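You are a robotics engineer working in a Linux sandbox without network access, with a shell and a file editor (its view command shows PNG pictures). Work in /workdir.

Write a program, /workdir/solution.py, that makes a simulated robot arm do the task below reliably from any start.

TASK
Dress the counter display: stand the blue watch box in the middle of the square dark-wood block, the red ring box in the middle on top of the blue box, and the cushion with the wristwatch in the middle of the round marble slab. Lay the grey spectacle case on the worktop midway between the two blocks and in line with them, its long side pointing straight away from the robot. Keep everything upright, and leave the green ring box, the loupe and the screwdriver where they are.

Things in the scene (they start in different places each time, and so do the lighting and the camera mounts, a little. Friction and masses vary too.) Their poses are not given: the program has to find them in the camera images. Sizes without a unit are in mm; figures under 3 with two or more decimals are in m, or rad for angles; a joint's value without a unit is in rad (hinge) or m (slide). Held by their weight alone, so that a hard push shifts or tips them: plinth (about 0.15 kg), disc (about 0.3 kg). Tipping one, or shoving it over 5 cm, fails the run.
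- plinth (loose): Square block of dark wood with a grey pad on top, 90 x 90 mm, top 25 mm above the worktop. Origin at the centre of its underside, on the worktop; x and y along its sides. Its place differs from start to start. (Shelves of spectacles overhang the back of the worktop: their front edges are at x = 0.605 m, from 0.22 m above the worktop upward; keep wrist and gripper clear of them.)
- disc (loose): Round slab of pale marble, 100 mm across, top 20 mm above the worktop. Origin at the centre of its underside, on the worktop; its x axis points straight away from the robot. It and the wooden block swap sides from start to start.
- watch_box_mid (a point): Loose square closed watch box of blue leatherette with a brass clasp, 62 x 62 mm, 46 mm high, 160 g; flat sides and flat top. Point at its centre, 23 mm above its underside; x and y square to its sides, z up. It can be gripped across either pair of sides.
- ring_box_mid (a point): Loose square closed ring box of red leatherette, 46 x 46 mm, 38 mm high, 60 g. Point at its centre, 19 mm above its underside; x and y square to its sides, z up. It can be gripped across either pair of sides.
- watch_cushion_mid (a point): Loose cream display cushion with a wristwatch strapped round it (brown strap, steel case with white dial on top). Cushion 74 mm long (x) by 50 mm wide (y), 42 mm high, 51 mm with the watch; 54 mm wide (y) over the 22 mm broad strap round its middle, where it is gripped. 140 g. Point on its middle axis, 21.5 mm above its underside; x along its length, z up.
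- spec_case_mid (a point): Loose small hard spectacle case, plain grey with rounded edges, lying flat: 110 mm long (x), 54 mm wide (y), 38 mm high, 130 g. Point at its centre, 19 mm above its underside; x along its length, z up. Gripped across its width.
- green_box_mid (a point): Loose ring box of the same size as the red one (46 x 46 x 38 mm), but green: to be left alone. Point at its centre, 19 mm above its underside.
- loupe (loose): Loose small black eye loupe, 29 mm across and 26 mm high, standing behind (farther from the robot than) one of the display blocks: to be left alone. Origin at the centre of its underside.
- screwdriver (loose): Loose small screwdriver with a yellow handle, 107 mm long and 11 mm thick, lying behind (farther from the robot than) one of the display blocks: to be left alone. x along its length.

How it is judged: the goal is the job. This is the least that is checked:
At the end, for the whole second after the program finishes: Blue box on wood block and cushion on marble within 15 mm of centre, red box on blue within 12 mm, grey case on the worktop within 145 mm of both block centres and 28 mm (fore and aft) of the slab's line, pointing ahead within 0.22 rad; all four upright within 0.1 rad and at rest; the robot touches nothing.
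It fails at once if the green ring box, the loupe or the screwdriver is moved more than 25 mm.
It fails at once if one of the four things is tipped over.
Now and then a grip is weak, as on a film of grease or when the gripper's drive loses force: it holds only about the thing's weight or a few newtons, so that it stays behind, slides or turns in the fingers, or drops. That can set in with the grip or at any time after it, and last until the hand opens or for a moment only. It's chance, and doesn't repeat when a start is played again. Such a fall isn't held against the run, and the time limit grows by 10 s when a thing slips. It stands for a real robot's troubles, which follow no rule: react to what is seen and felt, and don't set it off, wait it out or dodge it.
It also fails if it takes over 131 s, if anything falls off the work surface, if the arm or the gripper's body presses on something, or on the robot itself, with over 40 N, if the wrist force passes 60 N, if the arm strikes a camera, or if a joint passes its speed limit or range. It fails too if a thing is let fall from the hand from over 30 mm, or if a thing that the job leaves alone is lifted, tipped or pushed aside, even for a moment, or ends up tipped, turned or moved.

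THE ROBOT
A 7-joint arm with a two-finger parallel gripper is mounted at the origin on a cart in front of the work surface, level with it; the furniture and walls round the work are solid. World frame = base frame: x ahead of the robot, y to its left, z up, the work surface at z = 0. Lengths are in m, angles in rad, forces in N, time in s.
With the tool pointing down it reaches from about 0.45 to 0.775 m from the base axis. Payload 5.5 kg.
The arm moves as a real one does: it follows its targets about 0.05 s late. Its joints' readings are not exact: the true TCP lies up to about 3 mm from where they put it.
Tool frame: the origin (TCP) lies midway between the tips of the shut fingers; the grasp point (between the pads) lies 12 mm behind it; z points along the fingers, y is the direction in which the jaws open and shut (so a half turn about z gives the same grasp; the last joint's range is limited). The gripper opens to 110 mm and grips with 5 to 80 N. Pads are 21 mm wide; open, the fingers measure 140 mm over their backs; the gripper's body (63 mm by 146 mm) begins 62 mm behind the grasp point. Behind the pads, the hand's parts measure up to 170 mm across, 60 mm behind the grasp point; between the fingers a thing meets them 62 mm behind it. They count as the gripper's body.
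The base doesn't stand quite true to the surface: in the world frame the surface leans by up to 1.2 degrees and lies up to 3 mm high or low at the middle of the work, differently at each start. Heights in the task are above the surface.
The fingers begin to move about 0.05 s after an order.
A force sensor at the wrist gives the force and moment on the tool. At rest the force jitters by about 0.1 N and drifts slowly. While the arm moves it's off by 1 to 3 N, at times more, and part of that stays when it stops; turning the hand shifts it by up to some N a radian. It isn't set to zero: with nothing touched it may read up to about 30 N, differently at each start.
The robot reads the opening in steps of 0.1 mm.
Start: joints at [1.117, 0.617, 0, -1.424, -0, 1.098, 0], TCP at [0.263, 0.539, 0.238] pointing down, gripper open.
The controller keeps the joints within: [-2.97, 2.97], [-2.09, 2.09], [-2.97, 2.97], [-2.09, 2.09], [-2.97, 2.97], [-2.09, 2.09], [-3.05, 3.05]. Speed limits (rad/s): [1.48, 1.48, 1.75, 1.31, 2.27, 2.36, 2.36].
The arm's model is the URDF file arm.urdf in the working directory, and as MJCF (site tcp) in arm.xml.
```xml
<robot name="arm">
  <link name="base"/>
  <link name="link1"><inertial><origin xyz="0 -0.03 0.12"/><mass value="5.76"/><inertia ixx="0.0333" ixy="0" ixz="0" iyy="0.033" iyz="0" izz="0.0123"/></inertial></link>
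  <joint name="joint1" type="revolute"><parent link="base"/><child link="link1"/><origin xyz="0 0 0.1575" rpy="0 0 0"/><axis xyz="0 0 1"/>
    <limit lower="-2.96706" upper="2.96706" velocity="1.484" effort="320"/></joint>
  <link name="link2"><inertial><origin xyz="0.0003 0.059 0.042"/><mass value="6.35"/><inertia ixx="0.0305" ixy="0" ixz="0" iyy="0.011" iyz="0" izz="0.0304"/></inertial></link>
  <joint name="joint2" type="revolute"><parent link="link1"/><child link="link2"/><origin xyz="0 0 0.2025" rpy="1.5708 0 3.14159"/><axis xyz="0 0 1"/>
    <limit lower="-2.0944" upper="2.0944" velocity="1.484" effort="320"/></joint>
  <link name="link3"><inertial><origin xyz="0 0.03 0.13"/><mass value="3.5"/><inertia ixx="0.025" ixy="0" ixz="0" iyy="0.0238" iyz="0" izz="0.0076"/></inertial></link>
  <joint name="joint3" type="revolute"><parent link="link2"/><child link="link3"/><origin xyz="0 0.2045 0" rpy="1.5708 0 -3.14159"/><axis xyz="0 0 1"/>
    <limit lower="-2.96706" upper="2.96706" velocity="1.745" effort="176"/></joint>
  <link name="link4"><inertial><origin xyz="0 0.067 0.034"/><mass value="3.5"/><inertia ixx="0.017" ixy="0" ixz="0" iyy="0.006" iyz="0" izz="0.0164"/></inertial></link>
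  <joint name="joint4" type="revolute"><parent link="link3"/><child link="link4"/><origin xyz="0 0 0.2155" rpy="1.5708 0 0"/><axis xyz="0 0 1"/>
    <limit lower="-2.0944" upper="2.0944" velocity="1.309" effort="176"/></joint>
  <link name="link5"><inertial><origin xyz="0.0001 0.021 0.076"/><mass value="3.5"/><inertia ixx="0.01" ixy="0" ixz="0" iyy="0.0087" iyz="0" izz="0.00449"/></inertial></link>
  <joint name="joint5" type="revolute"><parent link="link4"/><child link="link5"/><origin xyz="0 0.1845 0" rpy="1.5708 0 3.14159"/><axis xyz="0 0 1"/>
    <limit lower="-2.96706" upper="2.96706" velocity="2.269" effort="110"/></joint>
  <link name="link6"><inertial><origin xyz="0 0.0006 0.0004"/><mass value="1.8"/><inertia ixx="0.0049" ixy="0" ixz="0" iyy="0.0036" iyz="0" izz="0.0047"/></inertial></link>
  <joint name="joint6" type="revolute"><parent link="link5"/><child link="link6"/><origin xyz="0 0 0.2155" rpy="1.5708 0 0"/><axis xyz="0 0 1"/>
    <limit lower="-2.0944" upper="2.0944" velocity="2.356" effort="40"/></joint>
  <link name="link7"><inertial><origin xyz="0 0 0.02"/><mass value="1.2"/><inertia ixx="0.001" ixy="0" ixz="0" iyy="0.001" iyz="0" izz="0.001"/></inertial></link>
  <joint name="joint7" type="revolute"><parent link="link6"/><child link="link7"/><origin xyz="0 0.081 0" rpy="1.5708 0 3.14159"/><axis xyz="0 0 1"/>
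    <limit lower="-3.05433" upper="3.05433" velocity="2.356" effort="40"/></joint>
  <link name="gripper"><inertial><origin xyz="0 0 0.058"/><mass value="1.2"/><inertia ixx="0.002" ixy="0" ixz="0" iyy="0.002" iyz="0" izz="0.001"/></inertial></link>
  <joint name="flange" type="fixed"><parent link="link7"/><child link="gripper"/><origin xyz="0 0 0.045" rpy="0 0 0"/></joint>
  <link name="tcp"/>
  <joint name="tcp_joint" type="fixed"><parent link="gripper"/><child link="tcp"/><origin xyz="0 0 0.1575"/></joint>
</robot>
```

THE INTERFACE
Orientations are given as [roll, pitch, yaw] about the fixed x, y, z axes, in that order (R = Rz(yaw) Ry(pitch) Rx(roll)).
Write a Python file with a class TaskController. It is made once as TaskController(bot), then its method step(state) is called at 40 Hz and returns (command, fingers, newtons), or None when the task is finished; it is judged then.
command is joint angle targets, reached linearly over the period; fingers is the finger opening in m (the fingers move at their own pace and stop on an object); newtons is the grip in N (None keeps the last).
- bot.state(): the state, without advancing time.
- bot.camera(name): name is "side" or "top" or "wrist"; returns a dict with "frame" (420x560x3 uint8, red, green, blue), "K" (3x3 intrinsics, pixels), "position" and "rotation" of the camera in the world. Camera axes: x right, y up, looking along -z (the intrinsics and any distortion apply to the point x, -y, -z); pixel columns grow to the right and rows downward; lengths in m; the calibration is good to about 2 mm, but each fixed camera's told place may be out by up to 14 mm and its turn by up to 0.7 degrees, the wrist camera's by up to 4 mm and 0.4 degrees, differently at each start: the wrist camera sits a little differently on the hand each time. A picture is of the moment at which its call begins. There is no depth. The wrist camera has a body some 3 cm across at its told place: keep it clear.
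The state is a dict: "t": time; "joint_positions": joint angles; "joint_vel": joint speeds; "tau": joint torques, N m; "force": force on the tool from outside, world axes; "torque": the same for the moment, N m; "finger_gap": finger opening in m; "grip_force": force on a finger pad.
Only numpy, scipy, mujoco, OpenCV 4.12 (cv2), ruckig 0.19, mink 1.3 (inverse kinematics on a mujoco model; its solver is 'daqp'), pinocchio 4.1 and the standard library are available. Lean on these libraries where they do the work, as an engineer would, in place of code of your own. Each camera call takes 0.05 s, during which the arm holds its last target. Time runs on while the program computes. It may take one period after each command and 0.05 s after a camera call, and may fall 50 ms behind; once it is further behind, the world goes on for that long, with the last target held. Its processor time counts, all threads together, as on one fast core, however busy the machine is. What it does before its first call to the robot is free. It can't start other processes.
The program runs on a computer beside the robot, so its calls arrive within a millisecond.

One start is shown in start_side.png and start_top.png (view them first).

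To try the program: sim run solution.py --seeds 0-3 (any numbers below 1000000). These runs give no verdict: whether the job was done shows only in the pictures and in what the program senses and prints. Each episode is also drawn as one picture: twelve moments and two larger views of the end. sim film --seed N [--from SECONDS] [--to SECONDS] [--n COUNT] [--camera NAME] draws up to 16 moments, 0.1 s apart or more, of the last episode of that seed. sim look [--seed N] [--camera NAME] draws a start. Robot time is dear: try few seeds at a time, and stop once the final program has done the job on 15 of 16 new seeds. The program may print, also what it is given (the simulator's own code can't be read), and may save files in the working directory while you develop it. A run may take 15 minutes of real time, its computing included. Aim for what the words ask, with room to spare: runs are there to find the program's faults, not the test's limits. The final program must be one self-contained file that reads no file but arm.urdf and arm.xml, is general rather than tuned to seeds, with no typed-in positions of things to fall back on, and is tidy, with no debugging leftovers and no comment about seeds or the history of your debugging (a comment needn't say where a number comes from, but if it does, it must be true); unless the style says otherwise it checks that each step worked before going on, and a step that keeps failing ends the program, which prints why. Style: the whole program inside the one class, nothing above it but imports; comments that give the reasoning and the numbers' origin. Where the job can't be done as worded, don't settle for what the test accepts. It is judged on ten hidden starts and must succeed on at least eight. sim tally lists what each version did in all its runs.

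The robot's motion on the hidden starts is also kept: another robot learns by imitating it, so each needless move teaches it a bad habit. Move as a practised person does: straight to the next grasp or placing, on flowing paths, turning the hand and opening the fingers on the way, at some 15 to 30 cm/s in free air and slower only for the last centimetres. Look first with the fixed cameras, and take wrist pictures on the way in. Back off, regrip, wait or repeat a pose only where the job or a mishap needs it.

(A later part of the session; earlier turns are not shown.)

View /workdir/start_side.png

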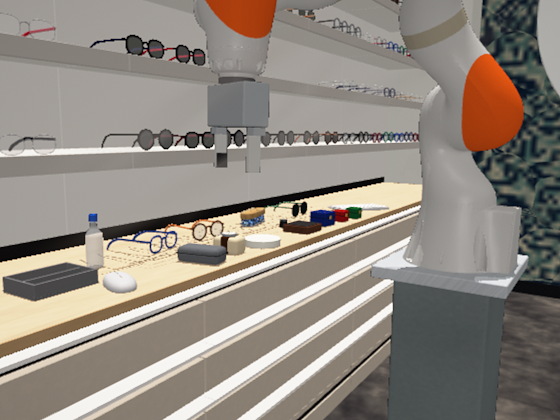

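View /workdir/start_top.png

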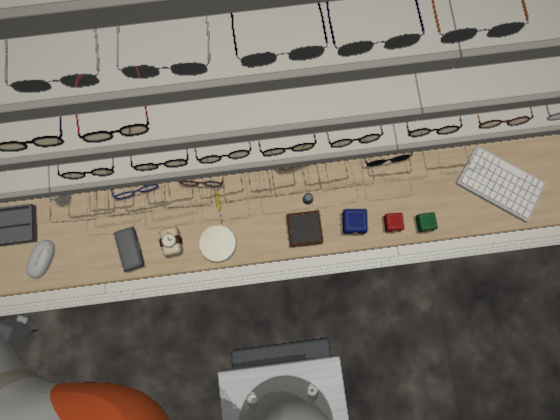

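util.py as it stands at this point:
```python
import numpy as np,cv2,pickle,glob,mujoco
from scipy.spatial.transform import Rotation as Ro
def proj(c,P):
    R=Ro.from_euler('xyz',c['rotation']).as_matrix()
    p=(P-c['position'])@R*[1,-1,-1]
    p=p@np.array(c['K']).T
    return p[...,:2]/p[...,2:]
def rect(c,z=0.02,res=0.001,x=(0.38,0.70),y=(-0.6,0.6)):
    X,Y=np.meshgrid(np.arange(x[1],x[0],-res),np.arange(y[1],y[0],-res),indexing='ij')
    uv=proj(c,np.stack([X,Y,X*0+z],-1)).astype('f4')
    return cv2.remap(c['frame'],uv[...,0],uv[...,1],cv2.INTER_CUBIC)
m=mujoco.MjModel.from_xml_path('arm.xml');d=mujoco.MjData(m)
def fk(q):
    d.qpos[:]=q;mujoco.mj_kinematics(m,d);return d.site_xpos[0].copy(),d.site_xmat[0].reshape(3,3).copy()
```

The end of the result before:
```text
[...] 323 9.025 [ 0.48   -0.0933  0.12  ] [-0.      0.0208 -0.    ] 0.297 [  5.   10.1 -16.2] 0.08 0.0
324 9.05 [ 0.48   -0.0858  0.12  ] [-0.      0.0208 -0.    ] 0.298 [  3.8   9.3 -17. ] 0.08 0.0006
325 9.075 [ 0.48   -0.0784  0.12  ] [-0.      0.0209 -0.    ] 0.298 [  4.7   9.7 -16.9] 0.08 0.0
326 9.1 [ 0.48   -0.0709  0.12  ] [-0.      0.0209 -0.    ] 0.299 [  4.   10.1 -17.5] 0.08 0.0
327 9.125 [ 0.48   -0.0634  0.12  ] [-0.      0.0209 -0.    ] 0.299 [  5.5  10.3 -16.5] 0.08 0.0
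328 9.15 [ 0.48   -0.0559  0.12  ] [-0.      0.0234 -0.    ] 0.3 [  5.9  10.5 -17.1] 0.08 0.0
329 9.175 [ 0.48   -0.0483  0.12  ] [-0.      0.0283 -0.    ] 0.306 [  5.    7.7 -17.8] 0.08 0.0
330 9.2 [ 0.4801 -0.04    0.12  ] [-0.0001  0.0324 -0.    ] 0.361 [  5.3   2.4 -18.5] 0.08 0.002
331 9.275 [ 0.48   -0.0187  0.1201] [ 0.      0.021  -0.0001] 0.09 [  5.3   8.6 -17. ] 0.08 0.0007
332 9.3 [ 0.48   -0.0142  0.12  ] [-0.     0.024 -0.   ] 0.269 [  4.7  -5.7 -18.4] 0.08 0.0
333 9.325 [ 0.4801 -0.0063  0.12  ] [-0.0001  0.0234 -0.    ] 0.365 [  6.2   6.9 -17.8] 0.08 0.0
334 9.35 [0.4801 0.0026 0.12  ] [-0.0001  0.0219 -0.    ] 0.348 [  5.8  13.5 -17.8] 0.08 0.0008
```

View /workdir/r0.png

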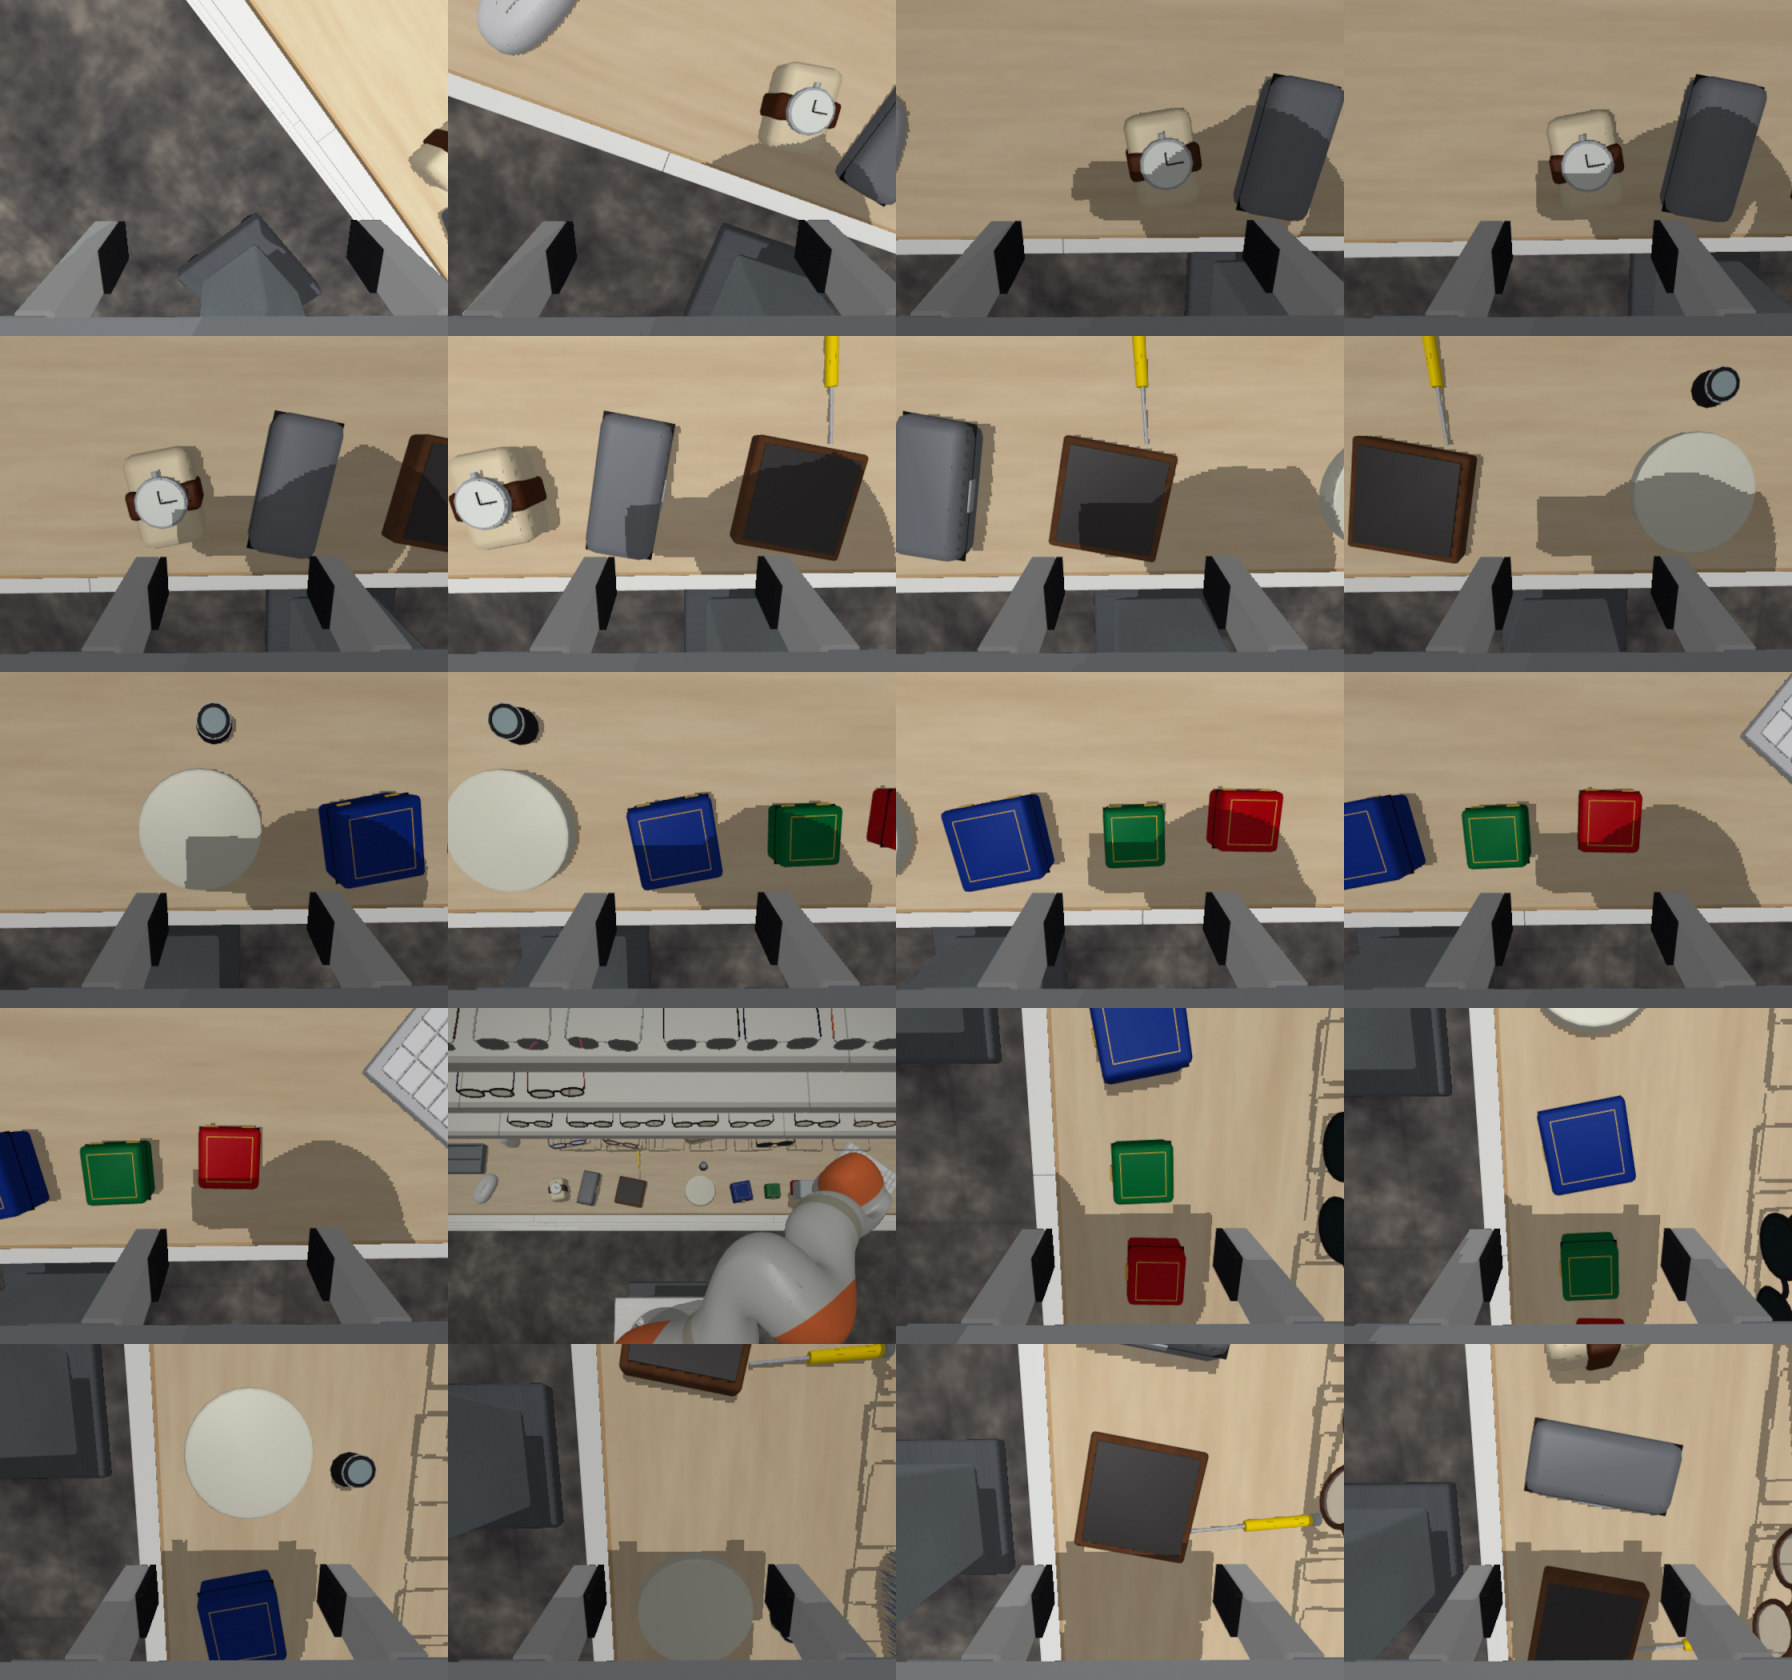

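```bash
cd /workdir; python -c "
from util import *
log,pics=pickle.load(open(sorted(glob.glob('d/w_*'))[-1],'rb'))
F=[p['frame'] for p in pics][2:]
A=np.hstack([F[3][80:300,220:560],F[5][80:300,0:280]]); B=np.hstack([F[8][100:320,150:560],F[1][60:280,350:560]]);C=np.hstack([F[4][200:420,80:480],F[6][100:320,170:390]])
im=np.vstack([A,B,C]); 
f=np.log(im.astype('f4')+3)
a=f[...,0]-f[...,1]; b=f[...,2]-f[...,1]
ch=np.clip(np.dstack([128+a*500,128+0*a,128+b*500]),0,255).astype('u1')
cv2.imwrite('r0.png',cv2.resize(im,None,fx=2.6,fy=2.6,interpolation=cv2.INTER_NEAREST)[...,::-1])
cv2.imwrite('r1.png',cv2.resize(ch,None,fx=1.5,fy=1.5,interpolation=cv2.INTER_NEAREST)[...,::-1])
D=[pickle.load(open(f,'rb')) for f in sorted(glob.glob('d/p_*'))]
cv2.imwrite('r2.png',np.vstack([np.hstack([D[i*3+j]['wrist']['frame'][250:] for j in range(3)]) for i in range(5)])[...,::-1])
print(F[3][20,20:30],F[8][200,200:230:3])
"
```

View /workdir/r0.png

View /workdir/r1.png

View /workdir/r2.png

```text
[[160 143 116]
 [160 143 116]
 [161 143 116]
 [161 143 117]
 [160 143 116]
 [161 142 116]
 [161 144 117]
 [160 143 116]
 [160 143 117]
 [160 143 117]] [[179 178 165]
 [180 179 166]
 [179 178 165]
 [180 179 166]
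 [180 178 166]
 [180 179 165]
 [179 179 164]
 [179 179 164]
 [179 179 165]
 [180 179 166]]
```

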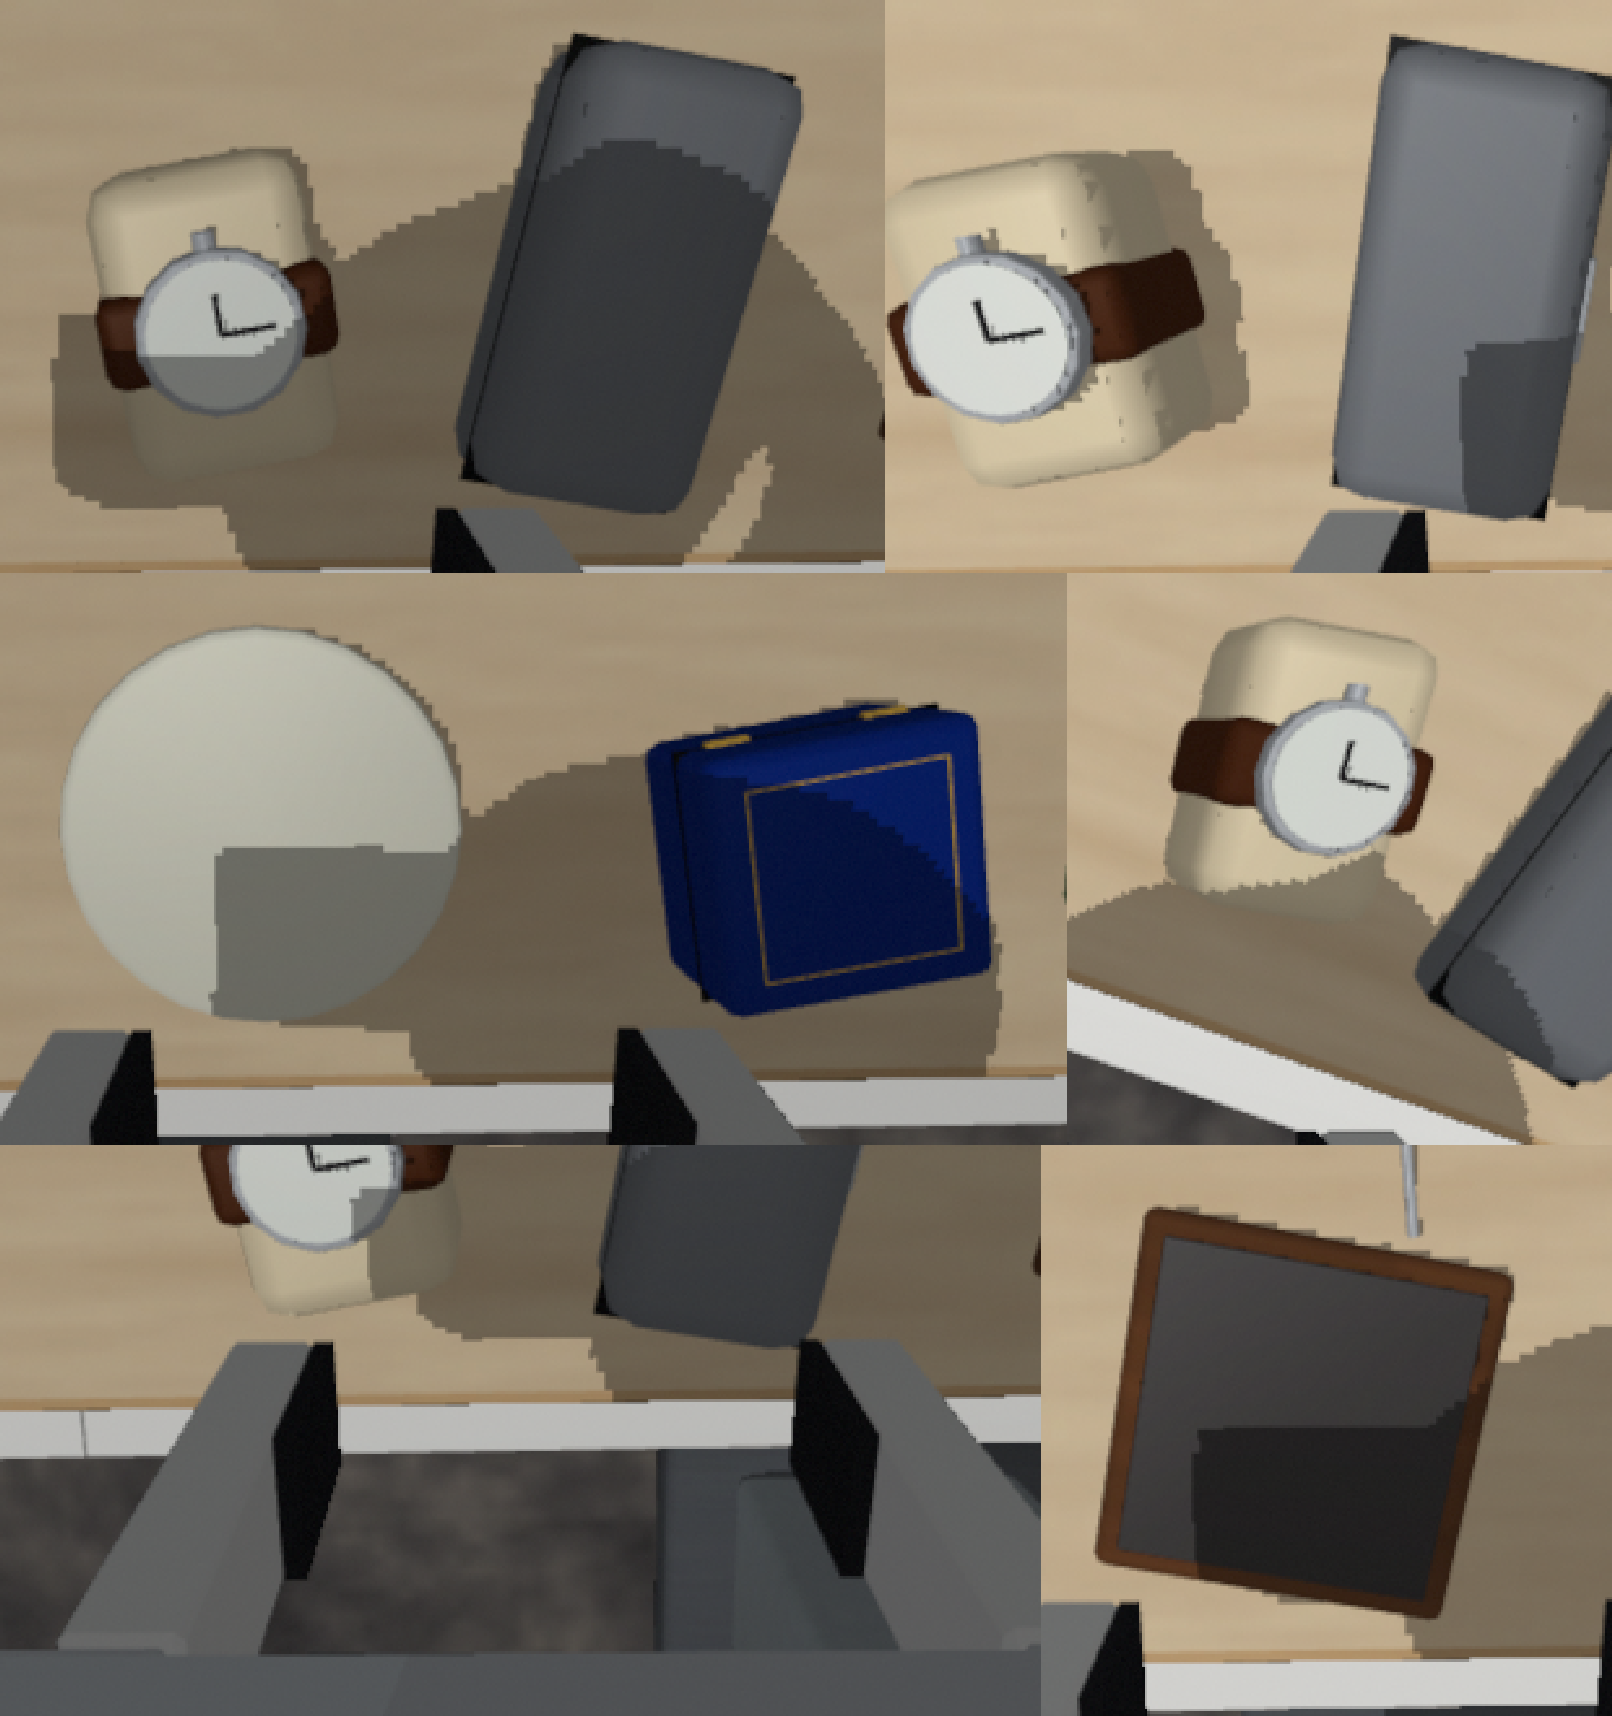

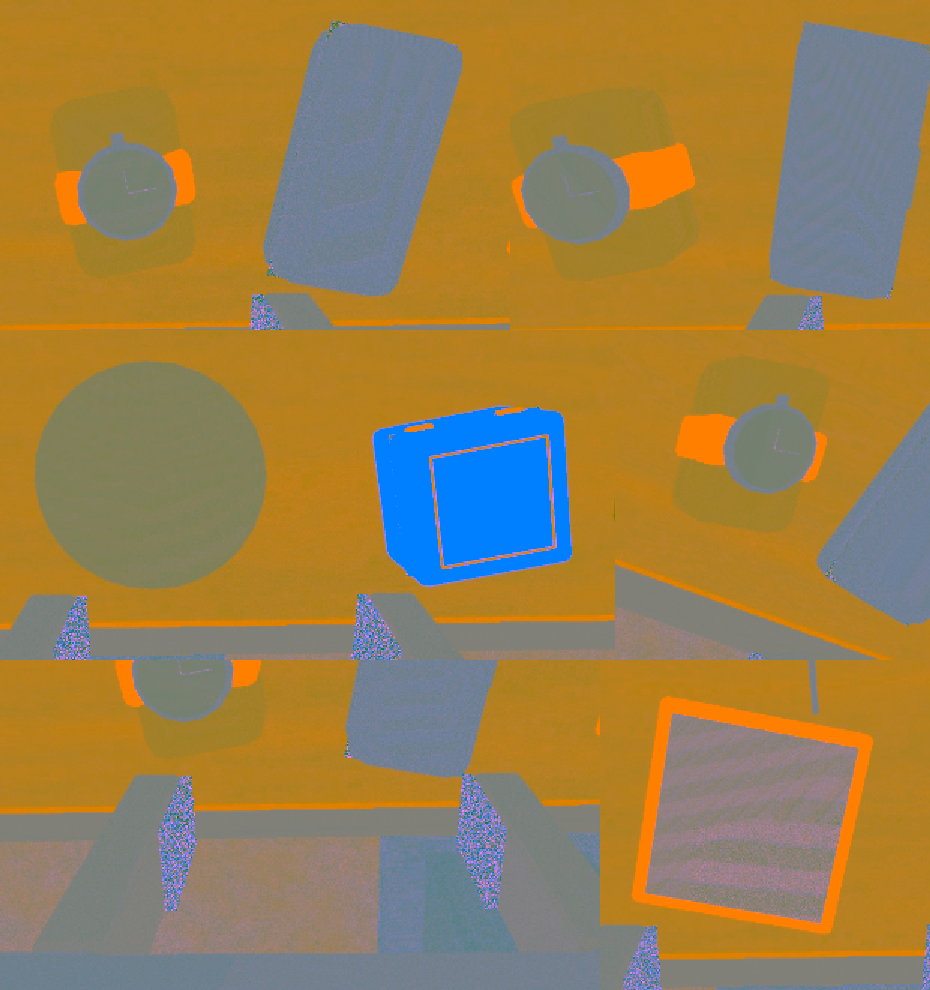

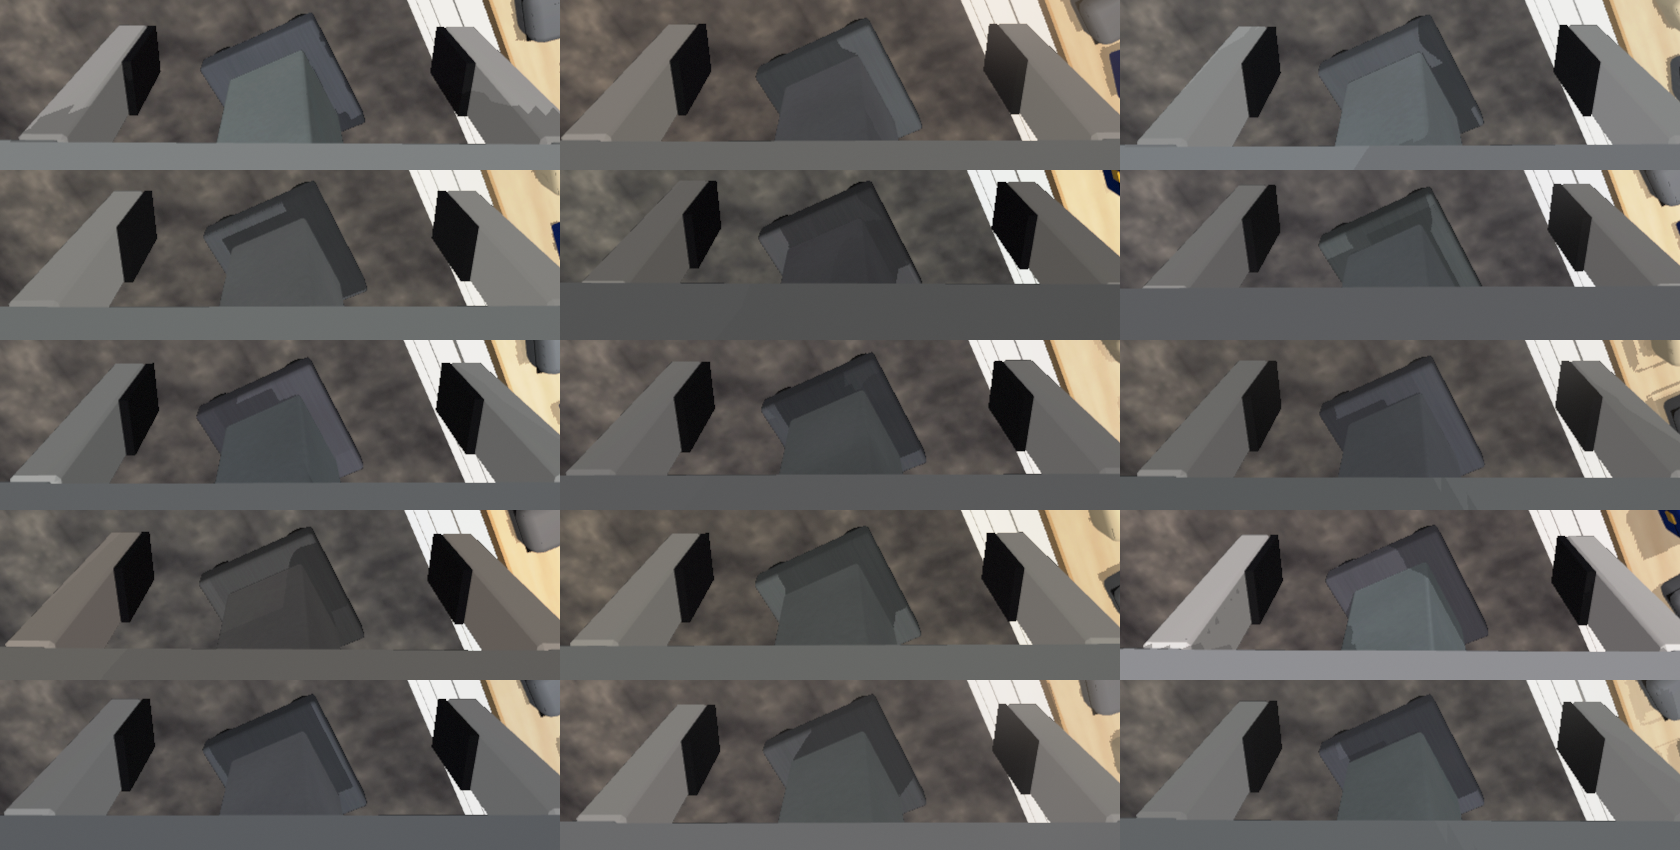

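```bash
cd /workdir; python -c "
from util import *
D=[pickle.load(open(f,'rb')) for f in sorted(glob.glob('d/p_*'))]
out=[]
for x in D:
  im=rect(x['top'],x=(0.42,0.57),y=(-.5,.45),res=0.0012)
  f=np.log(im.astype('f4')+3); a=f[...,0]-f[...,1]; b=f[...,2]-f[...,1]
  a0,b0=np.median(a),np.median(b)
  w=np.log(x['wrist']['frame'][60:180,480:540].astype('f4')+3)
  print(round(a0,3),round(b0,3),np.median(w[...,0]-w[...,1]).round(3),np.median(w[...,2]-w[...,1]).round(3),np.median(im),x['wrist']['frame'][120,500])
  out.append(np.hstack([np.clip(np.dstack([128+(a-a0)*1200]*3),0,255).astype('u1'),np.clip(np.dstack([128+(b-b0)*500]*3),0,255).astype('u1')]))
cv2.imwrite('r0.png',np.vstack(out))
"
```

View /workdir/r0.png

```text
0.092 -0.174 0.089 -0.209 139.0 [231 211 170]
0.101 -0.195 0.123 -0.238 138.0 [230 203 158]
0.087 -0.165 0.077 -0.189 145.0 [228 210 172]
0.088 -0.149 0.09 -0.217 146.0 [228 209 168]
0.107 -0.182 0.082 -0.231 153.0 [239 217 171]
0.086 -0.17 0.073 -0.198 159.0 [228 207 168]
0.084 -0.144 0.063 -0.182 133.0 [239 224 184]
0.087 -0.161 0.089 -0.203 134.0 [231 210 170]
0.092 -0.169 0.1 -0.21 129.0 [229 207 167]
0.114 -0.202 0.098 -0.249 158.0 [242 220 171]
0.101 -0.165 0.115 -0.242 152.0 [227 202 159]
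0.092 -0.159 0.109 -0.2 123.0 [229 204 167]
0.08 -0.158 0.087 -0.19 151.0 [225 205 169]
0.1 -0.168 0.105 -0.209 145.0 [228 204 166]
0.074 -0.16 0.086 -0.197 140.0 [227 206 167]
0.091 -0.169 0.073 -0.192 158.0 [240 223 182]
```

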